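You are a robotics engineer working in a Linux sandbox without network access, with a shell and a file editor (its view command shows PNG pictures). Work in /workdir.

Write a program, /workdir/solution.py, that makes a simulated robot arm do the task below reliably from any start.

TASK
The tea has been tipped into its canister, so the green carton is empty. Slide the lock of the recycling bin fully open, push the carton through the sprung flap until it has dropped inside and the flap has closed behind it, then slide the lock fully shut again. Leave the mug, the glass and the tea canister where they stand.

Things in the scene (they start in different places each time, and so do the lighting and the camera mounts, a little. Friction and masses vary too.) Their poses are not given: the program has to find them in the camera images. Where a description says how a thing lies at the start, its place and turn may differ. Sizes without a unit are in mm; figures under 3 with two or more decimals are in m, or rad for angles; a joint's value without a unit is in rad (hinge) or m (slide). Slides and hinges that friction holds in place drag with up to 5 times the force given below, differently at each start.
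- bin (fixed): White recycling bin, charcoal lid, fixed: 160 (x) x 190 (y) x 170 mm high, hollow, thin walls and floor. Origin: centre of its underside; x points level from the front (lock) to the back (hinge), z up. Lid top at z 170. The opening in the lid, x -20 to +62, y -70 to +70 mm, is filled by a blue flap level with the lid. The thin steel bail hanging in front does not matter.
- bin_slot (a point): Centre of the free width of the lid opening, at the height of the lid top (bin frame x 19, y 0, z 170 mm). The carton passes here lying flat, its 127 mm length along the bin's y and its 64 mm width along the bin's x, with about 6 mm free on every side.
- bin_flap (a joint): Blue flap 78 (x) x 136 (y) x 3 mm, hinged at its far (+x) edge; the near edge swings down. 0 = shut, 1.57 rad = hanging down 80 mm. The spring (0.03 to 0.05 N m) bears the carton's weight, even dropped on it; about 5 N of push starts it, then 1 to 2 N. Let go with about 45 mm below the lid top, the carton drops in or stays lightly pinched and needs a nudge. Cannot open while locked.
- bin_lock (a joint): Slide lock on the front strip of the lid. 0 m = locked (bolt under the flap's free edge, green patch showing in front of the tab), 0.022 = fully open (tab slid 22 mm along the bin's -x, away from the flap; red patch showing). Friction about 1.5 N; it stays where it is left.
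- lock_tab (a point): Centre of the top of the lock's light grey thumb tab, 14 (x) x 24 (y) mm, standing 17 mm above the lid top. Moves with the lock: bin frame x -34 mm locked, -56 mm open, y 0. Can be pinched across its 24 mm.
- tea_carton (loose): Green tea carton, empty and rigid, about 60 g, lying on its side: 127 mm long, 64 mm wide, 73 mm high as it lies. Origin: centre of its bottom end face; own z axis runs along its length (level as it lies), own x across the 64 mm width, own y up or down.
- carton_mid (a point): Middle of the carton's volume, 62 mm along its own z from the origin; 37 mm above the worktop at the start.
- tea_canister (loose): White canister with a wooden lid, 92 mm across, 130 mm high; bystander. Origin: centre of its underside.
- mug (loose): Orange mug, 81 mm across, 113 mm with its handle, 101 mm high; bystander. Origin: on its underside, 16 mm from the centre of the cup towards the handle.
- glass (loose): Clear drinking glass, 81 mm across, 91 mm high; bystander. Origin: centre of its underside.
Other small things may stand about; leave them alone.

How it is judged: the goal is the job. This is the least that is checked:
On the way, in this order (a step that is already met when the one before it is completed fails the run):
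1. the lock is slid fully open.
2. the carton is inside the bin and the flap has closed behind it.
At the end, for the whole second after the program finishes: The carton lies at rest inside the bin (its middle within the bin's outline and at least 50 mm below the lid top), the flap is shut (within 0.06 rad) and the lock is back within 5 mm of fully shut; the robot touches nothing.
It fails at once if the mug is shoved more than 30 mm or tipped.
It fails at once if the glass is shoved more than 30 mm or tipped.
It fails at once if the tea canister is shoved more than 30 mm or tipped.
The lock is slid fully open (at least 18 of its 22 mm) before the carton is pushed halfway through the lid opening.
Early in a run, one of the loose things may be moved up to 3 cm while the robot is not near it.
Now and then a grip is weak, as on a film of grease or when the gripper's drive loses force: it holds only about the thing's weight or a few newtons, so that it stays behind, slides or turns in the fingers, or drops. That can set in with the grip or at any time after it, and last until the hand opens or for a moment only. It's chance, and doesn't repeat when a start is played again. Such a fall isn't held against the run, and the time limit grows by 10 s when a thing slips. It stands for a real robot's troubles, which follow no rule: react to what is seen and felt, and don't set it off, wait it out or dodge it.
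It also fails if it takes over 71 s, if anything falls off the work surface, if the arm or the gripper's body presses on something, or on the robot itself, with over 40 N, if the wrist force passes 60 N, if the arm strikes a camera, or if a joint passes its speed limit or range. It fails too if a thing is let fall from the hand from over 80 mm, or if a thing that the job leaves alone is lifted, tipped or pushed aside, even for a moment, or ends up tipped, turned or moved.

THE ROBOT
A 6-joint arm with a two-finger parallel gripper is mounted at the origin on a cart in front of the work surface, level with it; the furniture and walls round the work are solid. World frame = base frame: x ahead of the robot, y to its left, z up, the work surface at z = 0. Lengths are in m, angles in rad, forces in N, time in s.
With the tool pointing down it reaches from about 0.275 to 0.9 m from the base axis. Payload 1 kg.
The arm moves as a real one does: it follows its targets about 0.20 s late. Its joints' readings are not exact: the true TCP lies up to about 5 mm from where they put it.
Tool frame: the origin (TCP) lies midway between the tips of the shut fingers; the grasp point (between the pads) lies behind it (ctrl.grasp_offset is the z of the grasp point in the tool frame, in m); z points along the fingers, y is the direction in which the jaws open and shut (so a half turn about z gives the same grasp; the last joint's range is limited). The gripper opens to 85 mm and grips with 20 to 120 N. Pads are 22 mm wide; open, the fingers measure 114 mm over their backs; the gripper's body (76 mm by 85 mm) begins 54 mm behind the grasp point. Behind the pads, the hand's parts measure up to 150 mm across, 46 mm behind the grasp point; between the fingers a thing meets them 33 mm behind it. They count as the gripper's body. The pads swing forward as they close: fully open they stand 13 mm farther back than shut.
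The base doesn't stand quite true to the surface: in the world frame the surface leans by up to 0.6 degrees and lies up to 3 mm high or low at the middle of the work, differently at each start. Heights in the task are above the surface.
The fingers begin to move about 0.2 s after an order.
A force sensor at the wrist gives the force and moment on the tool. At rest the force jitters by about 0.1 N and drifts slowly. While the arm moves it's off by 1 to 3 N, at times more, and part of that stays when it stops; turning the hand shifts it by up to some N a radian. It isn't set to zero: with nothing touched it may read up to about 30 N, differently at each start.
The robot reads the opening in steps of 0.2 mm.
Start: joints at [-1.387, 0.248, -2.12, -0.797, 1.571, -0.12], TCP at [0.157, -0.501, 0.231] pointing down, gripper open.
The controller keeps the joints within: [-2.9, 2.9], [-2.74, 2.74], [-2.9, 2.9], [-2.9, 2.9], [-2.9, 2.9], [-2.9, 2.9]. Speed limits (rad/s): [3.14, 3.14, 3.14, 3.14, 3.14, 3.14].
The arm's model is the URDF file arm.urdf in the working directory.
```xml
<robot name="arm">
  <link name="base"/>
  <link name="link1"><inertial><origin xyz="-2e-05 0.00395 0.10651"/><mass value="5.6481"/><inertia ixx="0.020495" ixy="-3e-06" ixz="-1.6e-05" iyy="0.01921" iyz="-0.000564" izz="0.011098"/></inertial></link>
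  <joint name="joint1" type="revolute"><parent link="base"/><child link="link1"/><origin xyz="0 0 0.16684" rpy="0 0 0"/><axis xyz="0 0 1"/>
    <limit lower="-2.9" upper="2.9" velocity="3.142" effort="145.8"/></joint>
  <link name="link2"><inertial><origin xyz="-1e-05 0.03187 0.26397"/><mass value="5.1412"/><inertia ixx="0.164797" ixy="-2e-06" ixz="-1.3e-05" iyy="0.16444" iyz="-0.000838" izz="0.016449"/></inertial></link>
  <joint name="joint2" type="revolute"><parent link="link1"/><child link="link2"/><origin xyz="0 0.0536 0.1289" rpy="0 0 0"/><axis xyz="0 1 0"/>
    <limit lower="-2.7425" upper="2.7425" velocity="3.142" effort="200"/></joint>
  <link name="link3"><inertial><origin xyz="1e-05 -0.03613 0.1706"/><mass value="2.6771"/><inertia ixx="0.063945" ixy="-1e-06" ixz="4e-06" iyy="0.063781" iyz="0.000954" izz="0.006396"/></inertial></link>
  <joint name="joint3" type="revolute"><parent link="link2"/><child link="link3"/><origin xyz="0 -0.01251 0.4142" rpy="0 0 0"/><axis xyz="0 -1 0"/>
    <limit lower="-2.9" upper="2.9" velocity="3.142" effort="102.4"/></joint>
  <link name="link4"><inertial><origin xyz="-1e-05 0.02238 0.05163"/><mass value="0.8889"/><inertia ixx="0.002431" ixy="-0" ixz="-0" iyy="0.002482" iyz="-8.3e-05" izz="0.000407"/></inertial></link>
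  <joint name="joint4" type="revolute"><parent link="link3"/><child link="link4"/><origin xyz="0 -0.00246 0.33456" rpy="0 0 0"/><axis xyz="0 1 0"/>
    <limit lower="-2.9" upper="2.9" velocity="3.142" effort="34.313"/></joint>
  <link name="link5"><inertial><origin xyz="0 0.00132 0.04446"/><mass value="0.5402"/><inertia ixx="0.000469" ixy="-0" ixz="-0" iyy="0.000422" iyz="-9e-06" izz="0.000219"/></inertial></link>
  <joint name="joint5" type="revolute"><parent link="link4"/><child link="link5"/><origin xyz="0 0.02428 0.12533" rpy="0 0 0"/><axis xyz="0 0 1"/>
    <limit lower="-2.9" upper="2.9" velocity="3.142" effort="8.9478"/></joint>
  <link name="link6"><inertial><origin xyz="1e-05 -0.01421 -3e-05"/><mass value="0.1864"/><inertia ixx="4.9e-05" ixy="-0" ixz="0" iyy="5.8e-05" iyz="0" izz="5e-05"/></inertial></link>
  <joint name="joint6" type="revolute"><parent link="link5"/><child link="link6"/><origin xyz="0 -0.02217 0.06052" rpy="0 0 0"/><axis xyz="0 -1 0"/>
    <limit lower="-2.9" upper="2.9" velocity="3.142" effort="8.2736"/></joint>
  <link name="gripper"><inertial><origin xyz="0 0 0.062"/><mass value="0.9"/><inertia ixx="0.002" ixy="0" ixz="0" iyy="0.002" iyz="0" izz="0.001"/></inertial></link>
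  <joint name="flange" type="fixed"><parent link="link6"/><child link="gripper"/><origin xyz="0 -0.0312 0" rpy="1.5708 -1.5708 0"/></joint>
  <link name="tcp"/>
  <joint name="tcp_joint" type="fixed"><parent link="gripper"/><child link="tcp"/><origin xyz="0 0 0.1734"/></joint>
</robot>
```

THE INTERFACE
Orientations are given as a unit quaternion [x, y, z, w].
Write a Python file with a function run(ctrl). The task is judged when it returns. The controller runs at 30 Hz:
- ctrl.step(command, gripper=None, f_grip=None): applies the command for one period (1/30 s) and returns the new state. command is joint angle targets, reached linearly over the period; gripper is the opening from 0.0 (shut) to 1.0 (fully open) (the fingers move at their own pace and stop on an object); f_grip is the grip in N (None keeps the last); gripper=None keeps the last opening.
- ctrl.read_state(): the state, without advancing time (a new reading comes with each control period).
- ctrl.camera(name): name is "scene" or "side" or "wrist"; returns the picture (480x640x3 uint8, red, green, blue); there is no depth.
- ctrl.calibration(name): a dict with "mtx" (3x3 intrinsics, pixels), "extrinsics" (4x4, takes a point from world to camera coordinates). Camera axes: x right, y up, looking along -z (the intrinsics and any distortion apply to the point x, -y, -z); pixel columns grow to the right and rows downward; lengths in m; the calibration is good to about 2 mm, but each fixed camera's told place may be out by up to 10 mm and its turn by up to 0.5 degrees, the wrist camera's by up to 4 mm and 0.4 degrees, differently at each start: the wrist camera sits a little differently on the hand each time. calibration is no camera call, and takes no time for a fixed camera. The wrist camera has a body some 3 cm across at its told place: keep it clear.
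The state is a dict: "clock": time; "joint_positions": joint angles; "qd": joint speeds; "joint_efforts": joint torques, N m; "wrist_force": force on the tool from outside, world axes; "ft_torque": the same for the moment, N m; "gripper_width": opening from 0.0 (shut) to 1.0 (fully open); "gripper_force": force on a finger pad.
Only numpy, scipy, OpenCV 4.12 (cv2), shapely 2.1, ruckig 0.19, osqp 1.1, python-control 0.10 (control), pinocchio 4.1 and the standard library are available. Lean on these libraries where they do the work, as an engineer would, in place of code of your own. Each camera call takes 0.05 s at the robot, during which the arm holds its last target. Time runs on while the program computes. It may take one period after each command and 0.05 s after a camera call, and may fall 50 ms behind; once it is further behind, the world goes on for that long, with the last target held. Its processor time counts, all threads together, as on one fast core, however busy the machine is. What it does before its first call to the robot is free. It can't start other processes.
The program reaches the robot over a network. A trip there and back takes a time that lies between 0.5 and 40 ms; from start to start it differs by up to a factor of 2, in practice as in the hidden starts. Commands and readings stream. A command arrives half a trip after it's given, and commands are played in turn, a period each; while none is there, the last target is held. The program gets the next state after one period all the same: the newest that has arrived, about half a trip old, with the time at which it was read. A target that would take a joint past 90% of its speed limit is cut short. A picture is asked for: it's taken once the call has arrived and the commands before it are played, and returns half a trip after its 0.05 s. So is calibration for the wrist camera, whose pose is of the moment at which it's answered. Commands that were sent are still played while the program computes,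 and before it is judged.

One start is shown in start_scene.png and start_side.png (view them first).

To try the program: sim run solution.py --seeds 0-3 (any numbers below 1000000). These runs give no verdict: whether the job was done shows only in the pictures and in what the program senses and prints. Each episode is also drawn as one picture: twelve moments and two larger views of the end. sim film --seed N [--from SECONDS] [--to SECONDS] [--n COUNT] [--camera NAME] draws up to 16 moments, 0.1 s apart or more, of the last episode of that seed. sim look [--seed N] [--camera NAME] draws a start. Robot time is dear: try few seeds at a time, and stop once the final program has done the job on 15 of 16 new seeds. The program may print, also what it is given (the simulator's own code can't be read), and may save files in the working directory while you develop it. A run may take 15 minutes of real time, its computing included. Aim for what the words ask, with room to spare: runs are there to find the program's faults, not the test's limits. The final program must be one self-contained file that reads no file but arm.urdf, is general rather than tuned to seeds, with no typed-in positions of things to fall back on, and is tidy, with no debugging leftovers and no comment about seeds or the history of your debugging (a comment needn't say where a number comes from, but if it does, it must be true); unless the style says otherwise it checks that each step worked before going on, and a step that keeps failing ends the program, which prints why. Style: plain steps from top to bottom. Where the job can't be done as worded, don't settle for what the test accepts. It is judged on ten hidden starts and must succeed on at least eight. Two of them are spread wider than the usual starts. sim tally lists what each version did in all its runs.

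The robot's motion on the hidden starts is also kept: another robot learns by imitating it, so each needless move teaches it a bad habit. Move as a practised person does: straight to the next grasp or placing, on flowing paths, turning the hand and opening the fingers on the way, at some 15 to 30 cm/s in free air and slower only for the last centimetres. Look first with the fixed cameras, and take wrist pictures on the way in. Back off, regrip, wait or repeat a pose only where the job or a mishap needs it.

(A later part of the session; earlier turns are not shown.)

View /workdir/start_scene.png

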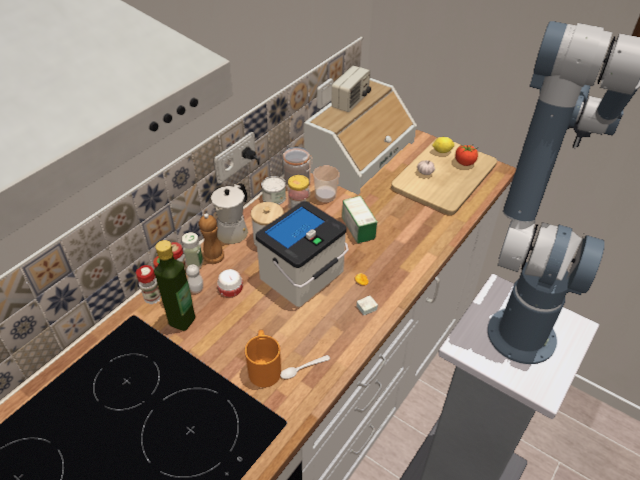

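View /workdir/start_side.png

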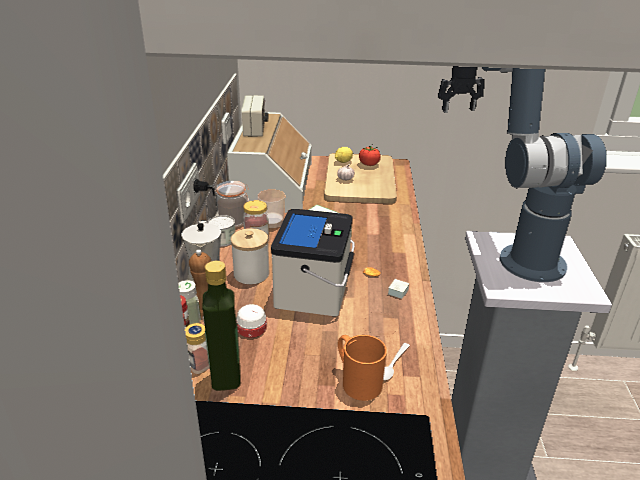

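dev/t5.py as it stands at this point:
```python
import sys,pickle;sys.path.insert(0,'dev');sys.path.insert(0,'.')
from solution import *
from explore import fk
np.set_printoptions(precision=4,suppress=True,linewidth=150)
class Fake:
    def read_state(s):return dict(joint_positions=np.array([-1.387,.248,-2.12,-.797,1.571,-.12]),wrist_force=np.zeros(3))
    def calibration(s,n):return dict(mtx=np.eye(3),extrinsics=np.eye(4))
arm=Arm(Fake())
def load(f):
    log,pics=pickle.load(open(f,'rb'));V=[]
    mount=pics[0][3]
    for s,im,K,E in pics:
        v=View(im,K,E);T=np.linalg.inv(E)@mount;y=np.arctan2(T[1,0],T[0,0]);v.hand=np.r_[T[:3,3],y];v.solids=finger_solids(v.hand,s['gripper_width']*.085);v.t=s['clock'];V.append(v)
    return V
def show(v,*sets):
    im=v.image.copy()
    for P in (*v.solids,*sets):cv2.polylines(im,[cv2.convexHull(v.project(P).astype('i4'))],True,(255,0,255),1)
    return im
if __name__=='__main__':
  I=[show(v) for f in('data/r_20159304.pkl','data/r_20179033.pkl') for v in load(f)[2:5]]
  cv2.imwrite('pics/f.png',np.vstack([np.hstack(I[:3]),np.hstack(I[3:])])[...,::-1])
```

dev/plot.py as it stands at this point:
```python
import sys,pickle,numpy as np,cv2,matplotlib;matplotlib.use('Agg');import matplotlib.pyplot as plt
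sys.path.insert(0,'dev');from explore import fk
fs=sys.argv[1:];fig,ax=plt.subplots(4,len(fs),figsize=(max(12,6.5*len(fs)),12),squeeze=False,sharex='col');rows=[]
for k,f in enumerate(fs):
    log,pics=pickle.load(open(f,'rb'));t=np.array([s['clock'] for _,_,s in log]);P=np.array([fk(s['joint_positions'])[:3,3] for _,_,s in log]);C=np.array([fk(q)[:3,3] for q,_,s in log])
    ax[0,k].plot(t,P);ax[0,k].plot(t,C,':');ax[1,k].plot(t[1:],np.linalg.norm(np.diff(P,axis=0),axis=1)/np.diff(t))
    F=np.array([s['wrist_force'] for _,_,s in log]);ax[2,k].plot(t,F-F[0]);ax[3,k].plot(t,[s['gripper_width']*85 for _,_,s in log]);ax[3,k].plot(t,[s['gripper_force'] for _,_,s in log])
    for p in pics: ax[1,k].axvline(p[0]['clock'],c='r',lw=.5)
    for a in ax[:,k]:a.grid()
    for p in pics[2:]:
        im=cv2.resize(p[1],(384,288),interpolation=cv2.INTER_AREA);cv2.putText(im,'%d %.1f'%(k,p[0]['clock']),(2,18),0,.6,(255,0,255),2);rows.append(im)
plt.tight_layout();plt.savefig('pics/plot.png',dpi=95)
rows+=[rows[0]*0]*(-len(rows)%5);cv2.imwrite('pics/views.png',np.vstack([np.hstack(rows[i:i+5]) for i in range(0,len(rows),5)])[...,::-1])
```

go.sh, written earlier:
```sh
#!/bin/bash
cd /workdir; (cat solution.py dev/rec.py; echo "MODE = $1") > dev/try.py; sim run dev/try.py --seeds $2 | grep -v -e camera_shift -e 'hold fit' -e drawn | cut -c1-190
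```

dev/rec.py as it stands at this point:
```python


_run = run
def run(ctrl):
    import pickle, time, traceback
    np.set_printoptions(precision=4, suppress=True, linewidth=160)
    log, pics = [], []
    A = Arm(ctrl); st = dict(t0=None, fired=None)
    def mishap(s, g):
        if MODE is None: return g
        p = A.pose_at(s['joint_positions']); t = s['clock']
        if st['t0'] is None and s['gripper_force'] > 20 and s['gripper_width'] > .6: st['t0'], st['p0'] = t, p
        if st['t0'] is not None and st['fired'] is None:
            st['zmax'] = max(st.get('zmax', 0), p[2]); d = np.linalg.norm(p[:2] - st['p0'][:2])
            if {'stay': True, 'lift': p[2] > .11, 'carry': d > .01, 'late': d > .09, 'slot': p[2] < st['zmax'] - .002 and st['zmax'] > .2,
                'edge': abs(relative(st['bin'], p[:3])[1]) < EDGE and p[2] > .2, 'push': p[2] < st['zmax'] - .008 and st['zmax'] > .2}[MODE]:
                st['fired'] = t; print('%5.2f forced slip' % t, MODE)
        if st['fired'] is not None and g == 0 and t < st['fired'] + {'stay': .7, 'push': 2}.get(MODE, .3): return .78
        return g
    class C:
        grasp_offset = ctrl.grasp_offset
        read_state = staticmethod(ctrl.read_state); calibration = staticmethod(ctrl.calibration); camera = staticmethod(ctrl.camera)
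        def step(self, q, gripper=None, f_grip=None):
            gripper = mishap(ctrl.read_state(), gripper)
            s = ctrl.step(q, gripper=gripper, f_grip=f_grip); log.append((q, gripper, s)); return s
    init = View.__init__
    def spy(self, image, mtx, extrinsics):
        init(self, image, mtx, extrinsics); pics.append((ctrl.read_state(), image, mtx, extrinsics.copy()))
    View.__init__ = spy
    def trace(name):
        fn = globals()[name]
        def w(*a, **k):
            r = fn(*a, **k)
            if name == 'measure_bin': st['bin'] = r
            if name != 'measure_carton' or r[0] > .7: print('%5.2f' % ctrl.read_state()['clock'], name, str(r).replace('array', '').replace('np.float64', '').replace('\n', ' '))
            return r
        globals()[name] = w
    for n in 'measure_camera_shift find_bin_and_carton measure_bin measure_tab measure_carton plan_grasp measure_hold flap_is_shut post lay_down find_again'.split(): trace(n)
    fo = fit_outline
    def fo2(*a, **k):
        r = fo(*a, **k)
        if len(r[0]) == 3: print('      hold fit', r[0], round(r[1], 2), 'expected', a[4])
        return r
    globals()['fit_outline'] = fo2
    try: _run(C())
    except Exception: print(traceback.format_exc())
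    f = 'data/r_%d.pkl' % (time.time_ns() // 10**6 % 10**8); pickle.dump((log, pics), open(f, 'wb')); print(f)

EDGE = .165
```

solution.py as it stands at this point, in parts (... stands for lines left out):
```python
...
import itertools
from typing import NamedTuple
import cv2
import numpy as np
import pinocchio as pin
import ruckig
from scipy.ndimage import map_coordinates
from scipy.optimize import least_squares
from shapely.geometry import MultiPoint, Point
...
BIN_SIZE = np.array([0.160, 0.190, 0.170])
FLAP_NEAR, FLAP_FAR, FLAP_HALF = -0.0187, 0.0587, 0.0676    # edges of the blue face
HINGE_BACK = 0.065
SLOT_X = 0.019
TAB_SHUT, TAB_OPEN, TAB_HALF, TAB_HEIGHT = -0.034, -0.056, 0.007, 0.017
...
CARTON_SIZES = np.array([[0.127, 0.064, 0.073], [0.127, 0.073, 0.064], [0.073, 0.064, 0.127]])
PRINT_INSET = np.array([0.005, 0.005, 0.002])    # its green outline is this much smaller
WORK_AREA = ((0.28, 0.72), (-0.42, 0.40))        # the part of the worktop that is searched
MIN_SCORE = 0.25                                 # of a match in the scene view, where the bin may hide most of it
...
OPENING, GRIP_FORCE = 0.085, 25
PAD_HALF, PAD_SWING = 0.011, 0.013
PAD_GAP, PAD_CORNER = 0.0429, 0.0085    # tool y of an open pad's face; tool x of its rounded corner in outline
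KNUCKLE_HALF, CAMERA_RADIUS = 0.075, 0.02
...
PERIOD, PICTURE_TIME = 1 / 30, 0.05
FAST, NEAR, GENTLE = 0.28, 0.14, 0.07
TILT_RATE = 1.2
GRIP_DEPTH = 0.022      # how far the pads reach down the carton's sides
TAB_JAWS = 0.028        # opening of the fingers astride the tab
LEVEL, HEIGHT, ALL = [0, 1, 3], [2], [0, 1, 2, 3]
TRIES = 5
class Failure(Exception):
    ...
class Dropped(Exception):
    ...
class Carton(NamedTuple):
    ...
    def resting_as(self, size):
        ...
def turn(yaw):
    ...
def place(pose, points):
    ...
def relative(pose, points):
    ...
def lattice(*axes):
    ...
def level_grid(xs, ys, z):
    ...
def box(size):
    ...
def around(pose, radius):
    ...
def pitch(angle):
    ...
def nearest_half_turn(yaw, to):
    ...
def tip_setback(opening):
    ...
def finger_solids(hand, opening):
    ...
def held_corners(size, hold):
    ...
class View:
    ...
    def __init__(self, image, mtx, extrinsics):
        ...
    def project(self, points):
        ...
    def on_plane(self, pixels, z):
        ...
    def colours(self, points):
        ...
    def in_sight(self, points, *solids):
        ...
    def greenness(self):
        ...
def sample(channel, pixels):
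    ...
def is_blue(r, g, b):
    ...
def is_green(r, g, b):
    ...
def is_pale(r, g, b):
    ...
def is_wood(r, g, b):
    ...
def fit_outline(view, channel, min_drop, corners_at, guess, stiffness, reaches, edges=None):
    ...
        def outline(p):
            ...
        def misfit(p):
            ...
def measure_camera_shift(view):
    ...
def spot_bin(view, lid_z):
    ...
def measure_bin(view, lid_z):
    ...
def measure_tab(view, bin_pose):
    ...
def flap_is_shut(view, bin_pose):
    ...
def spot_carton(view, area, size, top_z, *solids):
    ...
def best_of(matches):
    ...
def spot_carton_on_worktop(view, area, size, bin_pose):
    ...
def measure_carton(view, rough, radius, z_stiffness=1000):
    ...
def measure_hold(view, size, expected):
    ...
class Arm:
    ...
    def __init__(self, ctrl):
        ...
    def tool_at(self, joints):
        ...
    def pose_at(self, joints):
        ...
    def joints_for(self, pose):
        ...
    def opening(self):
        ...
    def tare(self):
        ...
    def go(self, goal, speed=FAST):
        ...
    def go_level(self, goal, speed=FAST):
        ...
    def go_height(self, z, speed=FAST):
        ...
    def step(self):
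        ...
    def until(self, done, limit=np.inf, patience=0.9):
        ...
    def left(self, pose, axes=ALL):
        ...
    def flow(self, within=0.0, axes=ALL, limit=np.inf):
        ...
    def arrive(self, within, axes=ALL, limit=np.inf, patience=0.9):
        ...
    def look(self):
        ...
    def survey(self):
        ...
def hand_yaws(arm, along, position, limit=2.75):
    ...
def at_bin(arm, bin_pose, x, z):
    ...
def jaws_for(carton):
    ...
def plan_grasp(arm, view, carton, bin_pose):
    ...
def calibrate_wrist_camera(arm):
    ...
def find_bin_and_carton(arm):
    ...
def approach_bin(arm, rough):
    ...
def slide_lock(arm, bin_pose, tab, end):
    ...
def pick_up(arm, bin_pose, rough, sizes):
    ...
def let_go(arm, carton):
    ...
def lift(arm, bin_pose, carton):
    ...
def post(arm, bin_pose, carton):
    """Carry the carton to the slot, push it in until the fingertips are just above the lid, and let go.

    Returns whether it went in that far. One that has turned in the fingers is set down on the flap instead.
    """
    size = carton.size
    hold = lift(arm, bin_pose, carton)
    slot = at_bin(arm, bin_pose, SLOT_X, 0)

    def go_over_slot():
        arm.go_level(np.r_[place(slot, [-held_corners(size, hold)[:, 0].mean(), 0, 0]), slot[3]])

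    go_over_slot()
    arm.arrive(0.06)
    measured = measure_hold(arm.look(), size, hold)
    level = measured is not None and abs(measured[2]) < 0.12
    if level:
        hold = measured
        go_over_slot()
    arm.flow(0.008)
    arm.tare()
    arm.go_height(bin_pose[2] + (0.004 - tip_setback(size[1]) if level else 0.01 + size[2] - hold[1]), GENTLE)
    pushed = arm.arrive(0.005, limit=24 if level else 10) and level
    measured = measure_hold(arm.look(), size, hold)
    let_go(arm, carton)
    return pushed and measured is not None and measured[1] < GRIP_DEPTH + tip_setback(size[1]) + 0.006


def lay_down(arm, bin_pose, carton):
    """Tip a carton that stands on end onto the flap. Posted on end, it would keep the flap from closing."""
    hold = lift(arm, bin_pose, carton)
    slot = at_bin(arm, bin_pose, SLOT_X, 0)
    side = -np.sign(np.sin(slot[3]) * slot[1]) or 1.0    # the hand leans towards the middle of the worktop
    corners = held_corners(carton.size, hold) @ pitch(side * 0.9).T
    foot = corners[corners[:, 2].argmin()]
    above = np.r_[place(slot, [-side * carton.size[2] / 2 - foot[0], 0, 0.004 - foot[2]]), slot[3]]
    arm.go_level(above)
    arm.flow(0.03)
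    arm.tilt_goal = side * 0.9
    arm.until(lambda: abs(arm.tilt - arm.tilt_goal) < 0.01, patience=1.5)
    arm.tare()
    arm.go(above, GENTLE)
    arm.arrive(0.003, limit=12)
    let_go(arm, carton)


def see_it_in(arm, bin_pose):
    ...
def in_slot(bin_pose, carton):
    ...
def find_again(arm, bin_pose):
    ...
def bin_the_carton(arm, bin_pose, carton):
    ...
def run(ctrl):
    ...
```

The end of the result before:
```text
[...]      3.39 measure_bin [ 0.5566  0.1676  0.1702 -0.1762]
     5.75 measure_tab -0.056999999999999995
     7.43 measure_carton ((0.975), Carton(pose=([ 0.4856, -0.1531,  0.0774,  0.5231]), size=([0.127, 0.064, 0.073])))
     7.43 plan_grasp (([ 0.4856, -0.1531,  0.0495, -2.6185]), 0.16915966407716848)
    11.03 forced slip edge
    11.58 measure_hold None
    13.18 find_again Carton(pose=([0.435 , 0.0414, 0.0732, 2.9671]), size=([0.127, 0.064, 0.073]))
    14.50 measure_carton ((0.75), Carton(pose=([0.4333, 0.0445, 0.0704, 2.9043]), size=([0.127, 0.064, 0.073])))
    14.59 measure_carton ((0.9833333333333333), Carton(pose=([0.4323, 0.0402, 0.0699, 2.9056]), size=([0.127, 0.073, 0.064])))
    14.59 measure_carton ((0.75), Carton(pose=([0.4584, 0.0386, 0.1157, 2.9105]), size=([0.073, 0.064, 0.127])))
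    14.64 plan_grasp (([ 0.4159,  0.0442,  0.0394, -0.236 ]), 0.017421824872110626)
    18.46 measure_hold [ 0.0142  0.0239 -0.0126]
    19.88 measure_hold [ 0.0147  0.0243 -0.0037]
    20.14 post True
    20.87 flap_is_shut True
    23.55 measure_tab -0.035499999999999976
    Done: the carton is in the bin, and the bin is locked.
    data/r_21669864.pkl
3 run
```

```bash
cd /workdir; python3 - <<'E'
import sys;sys.path.insert(0,'dev')
from t5 import *
for f,b,rs in(('data/r_21723664.pkl',[0.5337,-0.0962,0.1704,-0.334],((19.0,19.7),(24.9,25.55),(34.8,35.7))),('data/r_21660126.pkl',[0.5123,0.2058,0.1723,0.1927],((18.5,19.3),))):
  log,_=pickle.load(open(f,'rb'));b=np.array(b)
  for a,e in rs:
    F0=[s for _,_,s in log if s['clock']>a-.3][0]['wrist_force'];print()
    for q,g,s in log:
      if a<s['clock']<e:print(round(s['clock'],2),(relative(b,fk(s['joint_positions'])[:3,3])*1e3).round(1),((s['wrist_force']-F0)@turn(b[3])).round(1),round(s['gripper_width']*85,1))
V=load('data/r_21723664.pkl');cv2.imwrite('pics/f.png',np.hstack([min(V,key=lambda v:abs(v.t-t)).image for t in (14.0,19.6,21.1)])[...,::-1])
E
```

View /workdir/pics/f.png

```text

19.01 [18.9  1.2 52.5] [-0.1  0.6 -0.8] 75.8
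19.04 [18.8  1.1 49.8] [ 0.3  0.5 -1.3] 75.8
19.07 [18.6  0.9 47.2] [ 0.1 -0.  -1.4] 75.8
19.11 [18.6  0.7 44.8] [-0.2  0.3 -1.1] 75.8
19.14 [18.7  0.6 42.5] [-0.2  0.3 -1. ] 75.8
19.18 [18.9  0.5 40.2] [-0.1  0.6 -1.1] 75.8
19.21 [19.   0.5 37.9] [ 0.2  0.3 -1.1] 75.8
19.24 [19.   0.4 35.6] [ 0.1  0.7 -1.2] 75.8
19.27 [19.4  0.2 33.7] [-0.8 -0.3  0.8] 75.8
19.31 [19.8  0.1 31.9] [-1.2 -0.2  1.8] 75.8
19.34 [20.1  0.2 29.9] [-1.  -0.   1.7] 75.8
19.38 [20.2  0.2 27.6] [-0.7  0.   2.1] 75.8
19.41 [20.1  0.3 25.2] [-0.7  0.3  2.5] 75.8
19.44 [19.7  0.5 22.5] [-1.4  0.4  1.9] 75.8
19.48 [19.8  0.5 20.2] [-6.3  0.7 19.7] 75.8
19.51 [21.4  0.5 20.1] [-4.1  0.  13.7] 75.8
19.54 [22.9  0.5 19.8] [-5.7  0.1 21.1] 75.8
19.57 [24.6  0.6 19.5] [-6.8  0.2 27.2] 75.8
19.66 [24.   0.6 11. ] [ 8.7  1.3 -0.7] 75.8
19.69 [23.4  0.2  8.2] [ 8.9  0.8 -0.5] 75.8

24.91 [19.8  1.6 60. ] [0.2 0.  1.4] 74.1
24.94 [19.8  1.5 58. ] [-0.1 -0.3  1.5] 74.1
24.98 [19.5  1.5 55.5] [ 0.1 -0.4  1.2] 74.1
25.01 [19.2  1.6 52.9] [-0.2 -0.2  1. ] 74.1
25.04 [19.   1.5 50.2] [-0.8 -0.5  0.8] 74.1
25.07 [19.   1.5 47.7] [-0.9 -0.3  0.8] 74.1
25.11 [19.   1.5 45.3] [-0.  -0.2  0.6] 74.1
25.14 [19.   1.6 42.9] [0.  0.  0.7] 74.1
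25.18 [19.   1.5 40.5] [ 0.4 -0.3  0.5] 74.1
25.21 [19.2  1.5 38.2] [-0.5 -0.2  2.8] 74.1
25.24 [19.4  1.5 36.3] [-1.  -0.3  3.3] 74.1
25.27 [19.7  1.5 34.3] [-1.1 -0.1  3.5] 74.1
25.31 [20.1  1.4 32.3] [ 0.  -0.3  3.7] 74.1
25.34 [20.3  1.5 30.1] [-0.4 -0.5  4.2] 74.1
25.38 [20.1  1.8 27.7] [-2.6  0.8  9.9] 74.1
25.41 [21.4  1.9 27.3] [-4.8  0.  14.8] 74.1
25.44 [22.9  1.9 27.1] [-7.5  0.2 25. ] 74.1
25.52 [23.7  1.9 20.9] [7.6 0.2 2.2] 74.1

34.83 [19.6  2.8 58. ] [-0.5 -0.7  0. ] 73.1
34.87 [19.2  2.9 55.3] [ 0.2  0.2 -0.9] 73.1
34.9 [18.8  2.9 52.5] [-0.   0.6 -0.9] 73.1
34.93 [18.8  2.6 50. ] [-0.   0.2 -1. ] 73.1
34.97 [18.8  2.4 47.6] [ 0.1 -0.5 -0.6] 73.1
35.0 [18.9  2.3 45.2] [-0.1 -0.1 -0.3] 73.1
35.03 [19.   2.2 42.9] [-0.  -0.3 -0.5] 73.1
35.07 [19.   2.  40.5] [-0.1 -0.8 -0.3] 73.1
35.1 [19.   1.9 38.1] [-0.5 -1.1  0.1] 73.1
35.13 [19.4  1.9 36.3] [-2.1 -0.3  2.9] 73.1
35.17 [19.8  1.8 34.5] [-2.3 -0.2  4. ] 73.1
35.2 [20.2  1.7 32.5] [-0.9 -0.1  4. ] 73.1
35.23 [20.7  2.  30.6] [-7.7  1.6 20.9] 73.1
35.27 [21.8  1.9 30.5] [-5.4 -0.  13.2] 73.1
35.3 [22.3  1.9 28.4] [-1.4 -0.3  7. ] 73.1
35.33 [21.6  1.6 24.4] [ 3.1 -1.2  2. ] 73.1
35.37 [21.3  1.5 21.4] [ 3.4 -0.5  1.4] 73.1
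35.4 [21.1  1.6 19. ] [ 2.1 -0.2  2.5] 73.1
35.43 [20.8  1.6 16.4] [ 2.4 -0.5  2.1] 73.1
35.47 [20.5  1.6 13.6] [ 3.  -0.   1.4] 73.1
35.5 [20.2  1.5 10.9] [ 2.6 -0.2  1.4] 73.1
35.53 [20.   1.5  8.4] [ 3.2 -0.   1.7] 73.1
35.57 [19.8  1.5  5.9] [ 3.1 -0.1  1.3] 73.1
35.6 [19.5  1.5  3.4] [ 3.  -0.4  1.2] 73.1
35.63 [19.3  1.4  1.3] [ 3.4 -0.4  0.2] 73.1
35.67 [19.1  1.4 -0.4] [3.2 0.1 0.5] 73.1

18.52 [19.3 22.8 50.2] [-0.5  0.2  0.6] 72.0
18.56 [19.1 22.8 47.6] [-0.1  0.2  0.4] 72.0
18.59 [18.9 22.8 44.9] [ 0.  -0.   0.4] 72.0
18.62 [18.8 22.8 42.4] [0.2 0.1 0.5] 72.0
18.66 [18.9 22.8 40.1] [-0.7  0.6  0.9] 72.0
18.69 [19.5 22.9 38.7] [-3.5  0.2  5.6] 72.0
18.73 [20.3 23.  37.7] [-6.6 -0.2  9.6] 72.0
18.76 [20.7 23.  36.1] [-6.7 -0.6  9.9] 72.0
18.79 [21.3 23.1 34.3] [-4.6 -0.5  9.8] 72.0
18.82 [20.9 23.1 31.5] [-4.2 -0.5  6.2] 72.0
18.86 [19.6 23.2 27.6] [-4.   0.4  3.1] 72.0
18.89 [18.5 23.1 23.8] [-3.4 -0.   1.6] 72.0
18.93 [18.1 22.9 20.8] [-3.3 -0.2  1.3] 72.0
18.96 [18.3 22.9 18.6] [-2.7 -0.4  0.9] 72.0
18.99 [18.7 23.  16.6] [-2.3  0.2  0.9] 72.0
19.02 [18.9 23.1 14.4] [-2.   0.4  0.7] 72.0
19.06 [19.  23.  12.1] [-2.   0.5  0.6] 72.0
19.09 [19.  23.   9.7] [-2.6  0.   0.4] 72.0
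19.12 [18.9 23.   7.3] [-2.1  0.6  0.8] 72.0
19.16 [18.9 23.   5. ] [-2.1  0.3  0.3] 72.0
19.19 [18.9 23.   2.8] [-1.5 -0.4  0.1] 72.0
19.23 [18.8 23.   0.8] [-1.7 -0.4  0.1] 72.0
19.26 [18.7 23.  -0.8] [-1.8 -0.1 -0.1] 72.0
```

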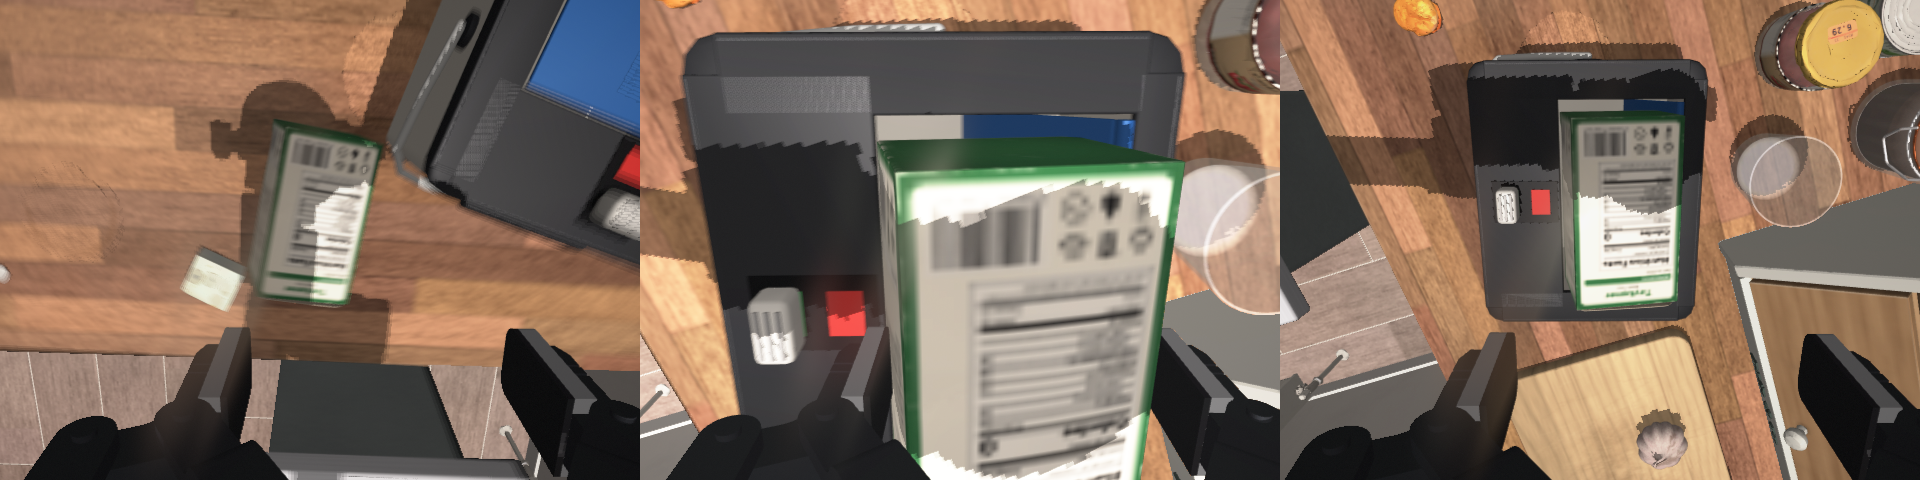

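```bash
cd /workdir; python3 - <<'E'
s=open('solution.py').read()
a='''    hold = lift(arm, bin_pose, carton)
    slot = at_bin(arm, bin_pose, SLOT_X, 0)

'''
assert s.count(a)==1
s=s.replace(a,'''    hold = lift(arm, bin_pose, carton)
    slot = at_bin(arm, bin_pose, SLOT_X - 0.001, 0)    # the push makes the arm give towards the hinge

''')
open('solution.py','w').write(s)
s=open('dev/rec.py').read()
s=s.replace("        if MODE is None: return g","        if MODE in (None, 'upright'): return g")
s=s.replace("    fo = fit_outline","""    real_post = post
    def stand_up(arm, b, c):
        globals()['post'] = real_post
        hold = np.r_[relative(arm.goal, c.pose[:3])[[0, 2]], 0]; side = -np.sign(np.cos(arm.goal[3]))
        low = (held_corners(c.size, hold) @ pitch(side * 1.25).T)[:, 2].min()
        arm.go_height(.12); arm.flow(); arm.tilt_goal = side * 1.25; arm.until(lambda: False, patience=1.3)
        arm.go_height(c.pose[2] - .073 - low + .003, GENTLE); arm.arrive(.002); let_go(arm, c)
        arm.go_height(.25); arm.flow(); print('stood up'); return False
    if MODE == 'upright': globals()['post'] = stand_up
    fo = fit_outline""")
open('dev/rec.py','w').write(s)
E
dev/go.sh "'upright'" 0,32
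```

```text
seed 0: ran (21.85 s, 0.23 s of it while the program computed)
  peaks (forces smoothed over 0.04 s; joint_speed as a share of its limit): {'wrist_N': 16.89, 'joint_speed': 0.45}
  printed:
     0.21 find_bin_and_carton (([0.5383, 0.2971, 0.17  , 0.0001]), Carton(pose=([ 0.51 , -0.045,  0.073,  2.618]), size=([0.127, 0.064, 0.073])))
     3.79 measure_bin [ 0.5533  0.2943  0.1748 -0.0125]
     6.11 measure_tab -0.056999999999999995
     7.76 measure_carton ((1.0), Carton(pose=([ 0.5342, -0.0725,  0.0774,  2.7012]), size=([0.127, 0.064, 0.073])))
     7.76 plan_grasp (([ 0.5342, -0.0725,  0.0495, -0.4404]), 0.20114779551938913)
    10.88 measure_carton ((0.9916666666666667), Carton(pose=([ 0.5327, -0.0713,  0.0764,  2.6902]), size=([0.127, 0.064, 0.073])))
    11.01 plan_grasp (([ 0.5327, -0.0713,  0.0485, -0.4513]), 0.20017129155433705)
    15.06 measure_hold [-0.0006  0.0249  0.005 ]
    16.57 measure_hold [-0.0002  0.0272  0.0104]
    16.84 post True
    17.52 flap_is_shut True
    20.22 measure_tab -0.034999999999999976
    Done: the carton is in the bin, and the bin is locked.
    data/r_21835329.pkl
seed 32: stopped at 10.16 s: the arm or the gripper's body pressed on something with over 40 N (arm forearm on worktop_c0) (10.16 s, 0.05 s of it while the program computed)
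  peaks (forces smoothed over 0.04 s; joint_speed as a share of its limit): {'wrist_N': 6.77, 'joint_speed': 0.68}
  printed:
     0.16 find_bin_and_carton (([ 0.4839, -0.1607,  0.17  , -0.1196]), Carton(pose=([0.525 , 0.26  , 0.073 , 0.8727]), size=([0.127, 0.064, 0.073])))
     2.24 measure_bin [ 0.4909 -0.1559  0.1737 -0.1552]
     4.39 measure_tab -0.057999999999999996
     6.34 measure_carton ((0.9375), Carton(pose=([0.5575, 0.2708, 0.0799, 0.8076]), size=([0.127, 0.064, 0.073])))
     6.34 plan_grasp (([0.5575, 0.2708, 0.0521, 0.8076]), 0.28400928815629284)
2 run
```

```bash
cd /workdir; python3 - <<'E'
s=open('dev/rec.py').read()
s=s.replace("side = -np.sign(np.cos(arm.goal[3]))","side = -1").replace("arm.go_height(.12); arm.flow(); ","arm.go_height(.16); arm.flow(); arm.go_level(np.array([.45, -.08, 0, 1.4])); arm.flow(); ")
open('dev/rec.py','w').write(s)
E
dev/go.sh "'upright'" 16,36
```

```text
seed 16: ran (43.58 s, 1.48 s of it while the program computed)
  peaks (forces smoothed over 0.04 s; joint_speed as a share of its limit): {'wrist_N': 18.28, 'joint_speed': 0.6}
  printed:
     0.11 find_bin_and_carton (([0.5054, 0.2232, 0.17  , 0.2064]), Carton(pose=([ 0.52  , -0.1   ,  0.073 ,  1.3963]), size=([0.127, 0.064, 0.073])))
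     3.44 measure_bin [0.5123 0.2058 0.1723 0.1927]
     5.76 measure_tab -0.055999999999999994
     7.32 measure_carton ((1.0), Carton(pose=([ 0.5221, -0.1433,  0.0795,  1.3812]), size=([0.127, 0.064, 0.073])))
     7.32 plan_grasp (([ 0.5221, -0.1433,  0.0516, -1.7604]), 0.21246263006913202)
    stood up
    18.10 measure_carton ((0.9333333333333333), Carton(pose=([ 0.4481, -0.0976,  0.1306,  1.35  ]), size=([0.073, 0.064, 0.127])))
    18.10 find_again Carton(pose=([ 0.4481, -0.0976,  0.1306,  1.35  ]), size=([0.073, 0.064, 0.127]))
    18.87 measure_carton ((1.0), Carton(pose=([ 0.449 , -0.0971,  0.1314,  1.3538]), size=([0.073, 0.064, 0.127])))
    18.87 plan_grasp (([ 0.449 , -0.0971,  0.1035,  1.3538]), 0.17535934382732793)
    24.37 lay_down None
    25.98 measure_carton ((0.875), Carton(pose=([0.5171, 0.2032, 0.2329, 1.7736]), size=([0.127, 0.073, 0.064])))
    26.05 find_again Carton(pose=([0.5171, 0.2032, 0.2329, 1.7736]), size=([0.127, 0.073, 0.064]))
    26.23 plan_grasp (([0.5174, 0.2038, 0.2013, 1.7636]), inf)
    28.31 measure_hold None
    29.19 measure_hold None
    29.46 post False
    30.80 measure_carton ((0.9666666666666667), Carton(pose=([0.5394, 0.2098, 0.2473, 1.7687]), size=([0.127, 0.064, 0.073])))
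    30.90 measure_carton ((0.725), Carton(pose=([0.5434, 0.2066, 0.2394, 1.7577]), size=([0.127, 0.073, 0.064])))
    30.97 find_again Carton(pose=([0.5394, 0.2098, 0.2473, 1.7687]), size=([0.127, 0.064, 0.073]))
    31.02 measure_carton ((0.9666666666666667), Carton(pose=([0.5394, 0.2098, 0.2474, 1.7686]), size=([0.127, 0.064, 0.073])))
    31.17 plan_grasp (([0.5394, 0.2098, 0.2195, 1.7686]), inf)
    33.05 measure_hold [0.0014 0.0214 0.0226]
    34.36 measure_carton ((0.9658119658119658), Carton(pose=([0.5397, 0.2095, 0.2465, 1.775 ]), size=([0.127, 0.064, 0.073])))
    34.47 measure_carton ((0.7413793103448276), Carton(pose=([0.5425, 0.2099, 0.2453, 1.7435]), size=([0.127, 0.073, 0.064])))
    34.47 measure_carton ((0.8916666666666667), Carton(pose=([0.5432, 0.2078, 0.2089, 1.77  ]), size=([0.127, 0.073, 0.064])))
    34.53 find_again Carton(pose=([0.5397, 0.2095, 0.2465, 1.775 ]), size=([0.127, 0.064, 0.073]))
    34.58 measure_carton ((0.975), Carton(pose=([0.5397, 0.2094, 0.2465, 1.7757]), size=([0.127, 0.064, 0.073])))
    34.71 plan_grasp (([0.5397, 0.2094, 0.2186, 1.7757]), inf)
    36.60 measure_hold [0.0006 0.024  0.0125]
    38.25 measure_hold [-0.0001  0.0236  0.0008]
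    38.52 post True
    39.20 flap_is_shut True
    41.95 measure_tab -0.032999999999999974
    Done: the carton is in the bin, and the bin is locked.
    data/r_21986597.pkl
seed 36: ran (42.43 s, 1.69 s of it while the program computed)
  peaks (forces smoothed over 0.04 s; joint_speed as a share of its limit): {'wrist_N': 14.74, 'joint_speed': 0.61}
  printed:
     0.16 find_bin_and_carton (([ 0.451 ,  0.2267,  0.17  , -0.0737]), Carton(pose=([ 0.515, -0.18 ,  0.073,  0.   ]), size=([0.127, 0.064, 0.073])))
     3.41 measure_bin [ 0.4611  0.2165  0.1719 -0.0815]
     5.76 measure_tab -0.056499999999999995
     7.71 measure_carton ((1.0), Carton(pose=([ 0.5262, -0.211 ,  0.0782,  0.0025]), size=([0.127, 0.064, 0.073])))
     7.71 plan_grasp (([ 0.5262, -0.211 ,  0.0503,  0.0025]), 0.25524659688161677)
    stood up
    17.40 measure_carton ((0.8484848484848485), Carton(pose=([ 0.4457, -0.1227,  0.0705,  1.4473]), size=([0.127, 0.073, 0.064])))
    17.45 measure_carton ((0.8583333333333333), Carton(pose=([ 0.4465, -0.0915,  0.1337,  1.4379]), size=([0.073, 0.064, 0.127])))
    17.45 find_again Carton(pose=([ 0.4465, -0.0915,  0.1337,  1.4379]), size=([0.073, 0.064, 0.127]))
    18.19 measure_carton ((1.0), Carton(pose=([ 0.4472, -0.0899,  0.1354,  1.4305]), size=([0.073, 0.064, 0.127])))
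    18.19 plan_grasp (([ 0.4472, -0.0899,  0.1075,  1.4305]), 0.1923684987117979)
    23.66 lay_down None
    24.94 measure_carton ((0.7125), Carton(pose=([ 0.507 ,  0.2404,  0.0554, -0.1268]), size=([0.127, 0.073, 0.064])))
    25.22 find_again Carton(pose=([ 0.507 ,  0.2404,  0.0554, -0.1268]), size=([0.127, 0.073, 0.064]))
    28.62 measure_carton ((1.0), Carton(pose=([0.4766, 0.2129, 0.2451, 1.5046]), size=([0.127, 0.064, 0.073])))
    28.75 measure_carton ((0.7916666666666666), Carton(pose=([0.4735, 0.2133, 0.2445, 1.4831]), size=([0.127, 0.073, 0.064])))
    28.81 find_again Carton(pose=([0.4766, 0.2129, 0.2451, 1.5046]), size=([0.127, 0.064, 0.073]))
    29.96 measure_carton ((0.9), Carton(pose=([0.4762, 0.211 , 0.2462, 1.504 ]), size=([0.127, 0.064, 0.073])))
    30.08 plan_grasp (([ 0.4762,  0.211 ,  0.2183, -1.6376]), inf)
    31.97 measure_hold [-0.0007  0.0213 -0.0088]
    33.30 measure_carton ((1.0), Carton(pose=([0.4795, 0.2095, 0.2467, 1.513 ]), size=([0.127, 0.064, 0.073])))
    33.30 measure_carton ((0.7166666666666667), Carton(pose=([0.4801, 0.21  , 0.2113, 1.5025]), size=([0.127, 0.064, 0.073])))
    33.42 measure_carton ((0.7522123893805309), Carton(pose=([0.4823, 0.2095, 0.2447, 1.4898]), size=([0.127, 0.073, 0.064])))
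    33.42 measure_carton ((0.9333333333333333), Carton(pose=([0.477 , 0.2115, 0.2077, 1.5119]), size=([0.127, 0.073, 0.064])))
    33.48 find_again Carton(pose=([0.4795, 0.2095, 0.2467, 1.513 ]), size=([0.127, 0.064, 0.073]))
    33.52 measure_carton ((0.9916666666666667), Carton(pose=([0.4796, 0.2094, 0.2466, 1.5131]), size=([0.127, 0.064, 0.073])))
    33.66 plan_grasp (([ 0.4796,  0.2094,  0.2188, -1.6285]), inf)
    35.54 measure_hold [-0.001   0.0221 -0.0107]
    37.09 measure_hold [-0.001   0.0222 -0.0081]
    37.36 post True
    38.04 flap_is_shut True
    40.80 measure_tab -0.034499999999999975
    Done: the carton is in the bin, and the bin is locked.
    data/r_21985671.pkl
2 run
```

```bash
cd /workdir; python3 dev/plot.py data/r_21986597.pkl data/r_21985671.pkl
```

View /workdir/pics/plot.png

View /workdir/pics/views.png

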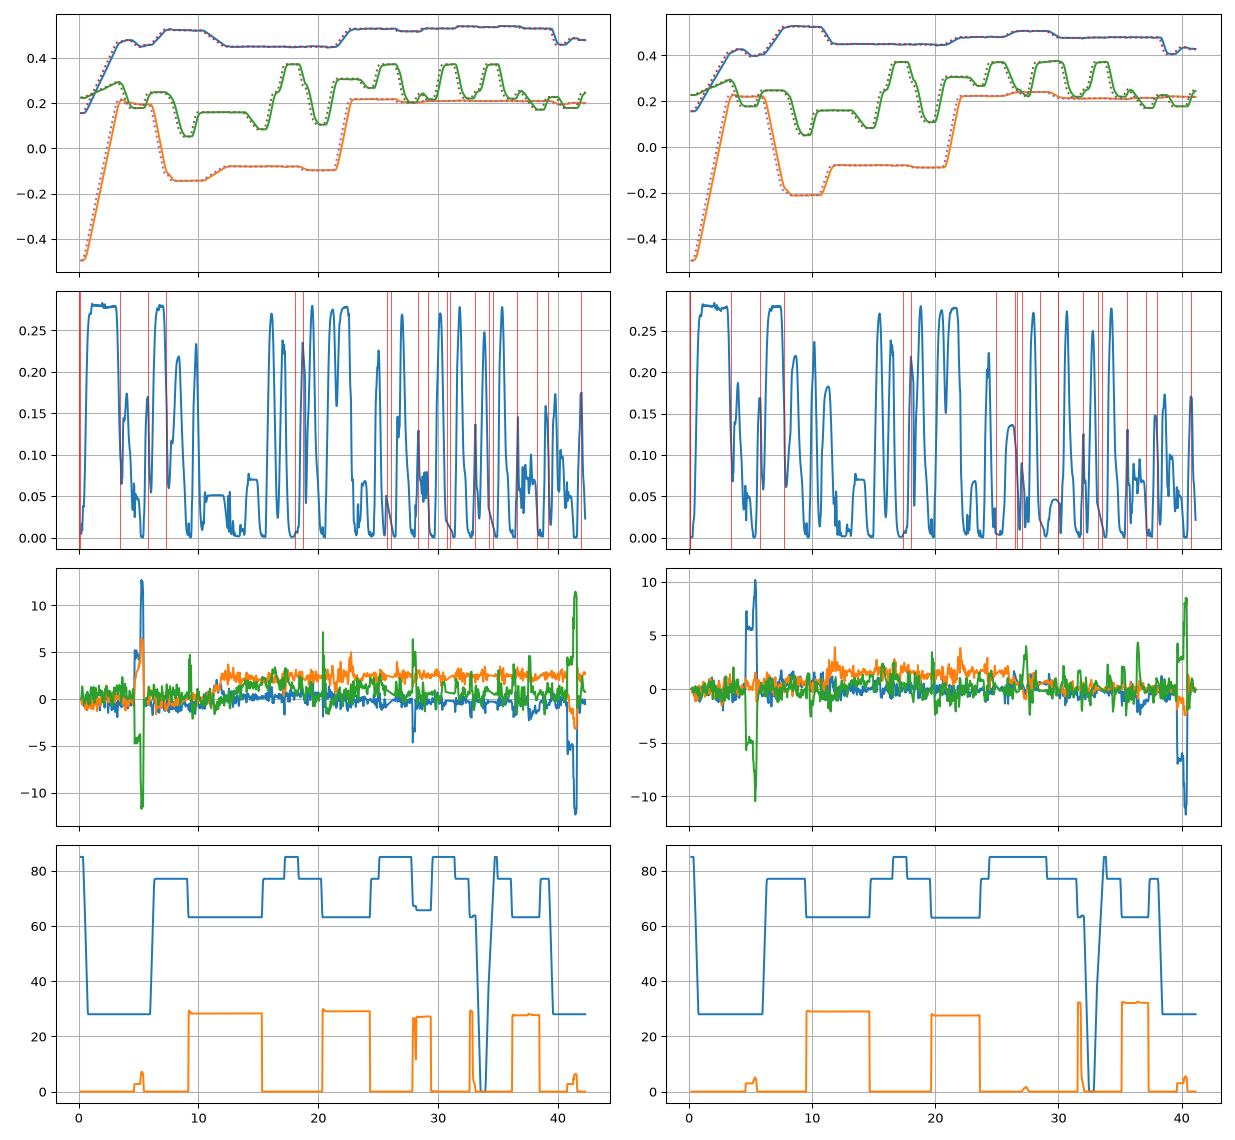

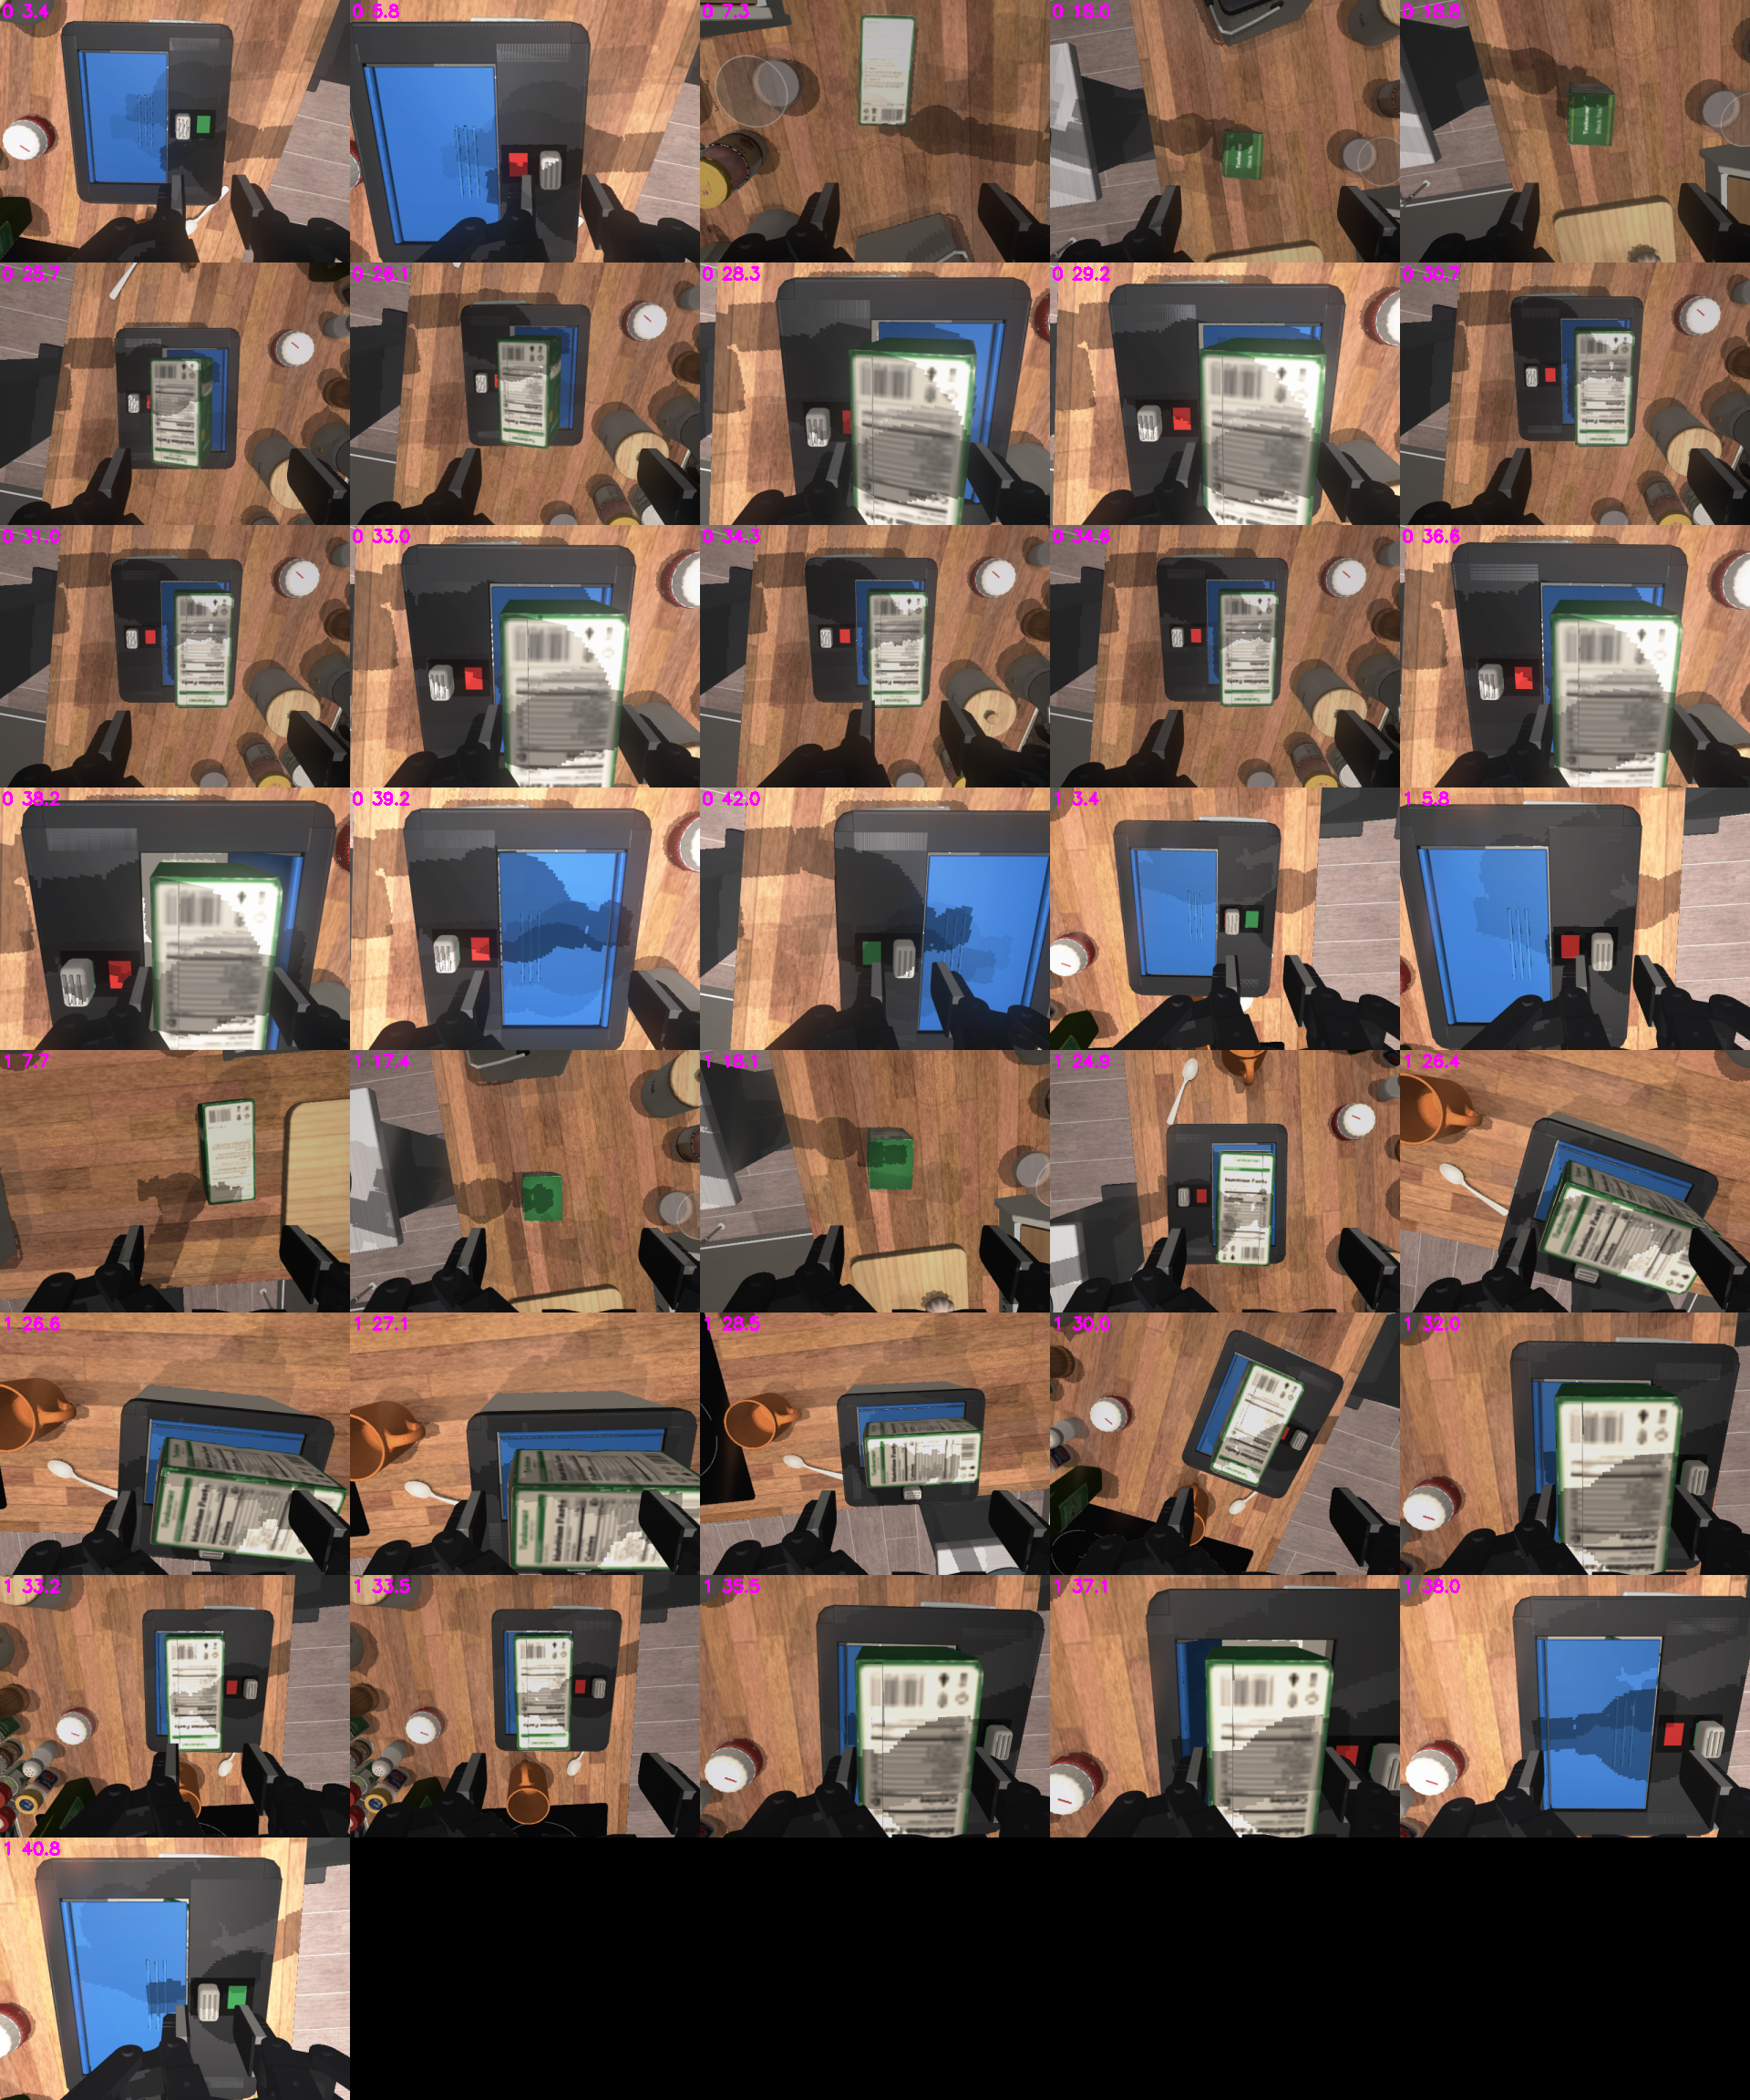

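```bash
cd /workdir; cat > dev/t8.py <<'E'
import sys;sys.path.insert(0,'dev')
from t5 import *
import solution
for f,b,ts in(('data/r_21985671.pkl',[0.4611,0.2165,0.1719,-0.0815],(24.9,28.5,33.2)),('data/r_21986597.pkl',[0.5123,0.2058,0.1723,0.1927],(25.7,26.1,30.7))):
  V=load(f);b=np.array(b)
  for t in ts:
    v=min(V,key=lambda v:abs(v.t-t));slot=np.r_[place(b,[SLOT_X,0,0]),0]
    for size in CARTON_SIZES[:2]:
      c=Carton(slot+[0,0,size[2],0],size);sc,g=spot_carton(v,around(c.pose,.11),size,c.pose[2]);sh,m=measure_carton(v,c,.11);print(t,size,round(sc,2),g.pose,round(sh,2),m.pose)
E
python3 dev/t8.py
```

```text
24.9 [0.127 0.064 0.073] 0.95 [0.485  0.24   0.2449 1.3963] 0.65 [0.4813 0.2409 0.2494 1.4494]
24.9 [0.127 0.073 0.064] 0.98 [0.49   0.24   0.2359 1.3963] 0.44 [0.4854 0.2425 0.2359 1.4492]
28.5 [0.127 0.064 0.073] 1.13 [0.475  0.215  0.2449 1.5708] 1.0 [0.4766 0.2129 0.2451 1.5046]
28.5 [0.127 0.073 0.064] 1.07 [0.475  0.21   0.2359 1.5708] 0.81 [0.4735 0.2133 0.2446 1.4855]
33.2 [0.127 0.064 0.073] 1.05 [0.48   0.21   0.2449 1.5708] 0.97 [0.4795 0.2095 0.2466 1.5129]
33.2 [0.127 0.073 0.064] 0.91 [0.48   0.215  0.2359 1.7453] 0.76 [0.4822 0.2097 0.2447 1.4902]
25.7 [0.127 0.064 0.073] 1.08 [0.5159 0.2044 0.2453 1.7453] 0.68 [0.5209 0.2039 0.2368 1.7737]
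25.7 [0.127 0.073 0.064] 0.96 [0.5159 0.1994 0.2363 1.7453] 0.88 [0.5171 0.2032 0.2329 1.7736]
26.1 [0.127 0.064 0.073] 0.99 [0.5159 0.2044 0.2453 1.7453] 0.39 [0.5191 0.2054 0.2342 1.6425]
26.1 [0.127 0.073 0.064] 0.96 [0.5109 0.2044 0.2363 1.5708] 0.52 [0.5178 0.2025 0.2294 1.7475]
30.7 [0.127 0.064 0.073] 1.2 [0.5409 0.2094 0.2453 1.7453] 0.97 [0.5394 0.2098 0.2473 1.7687]
30.7 [0.127 0.073 0.064] 1.01 [0.5409 0.2044 0.2363 1.7453] 0.52 [0.5401 0.2089 0.2442 1.6936]
```

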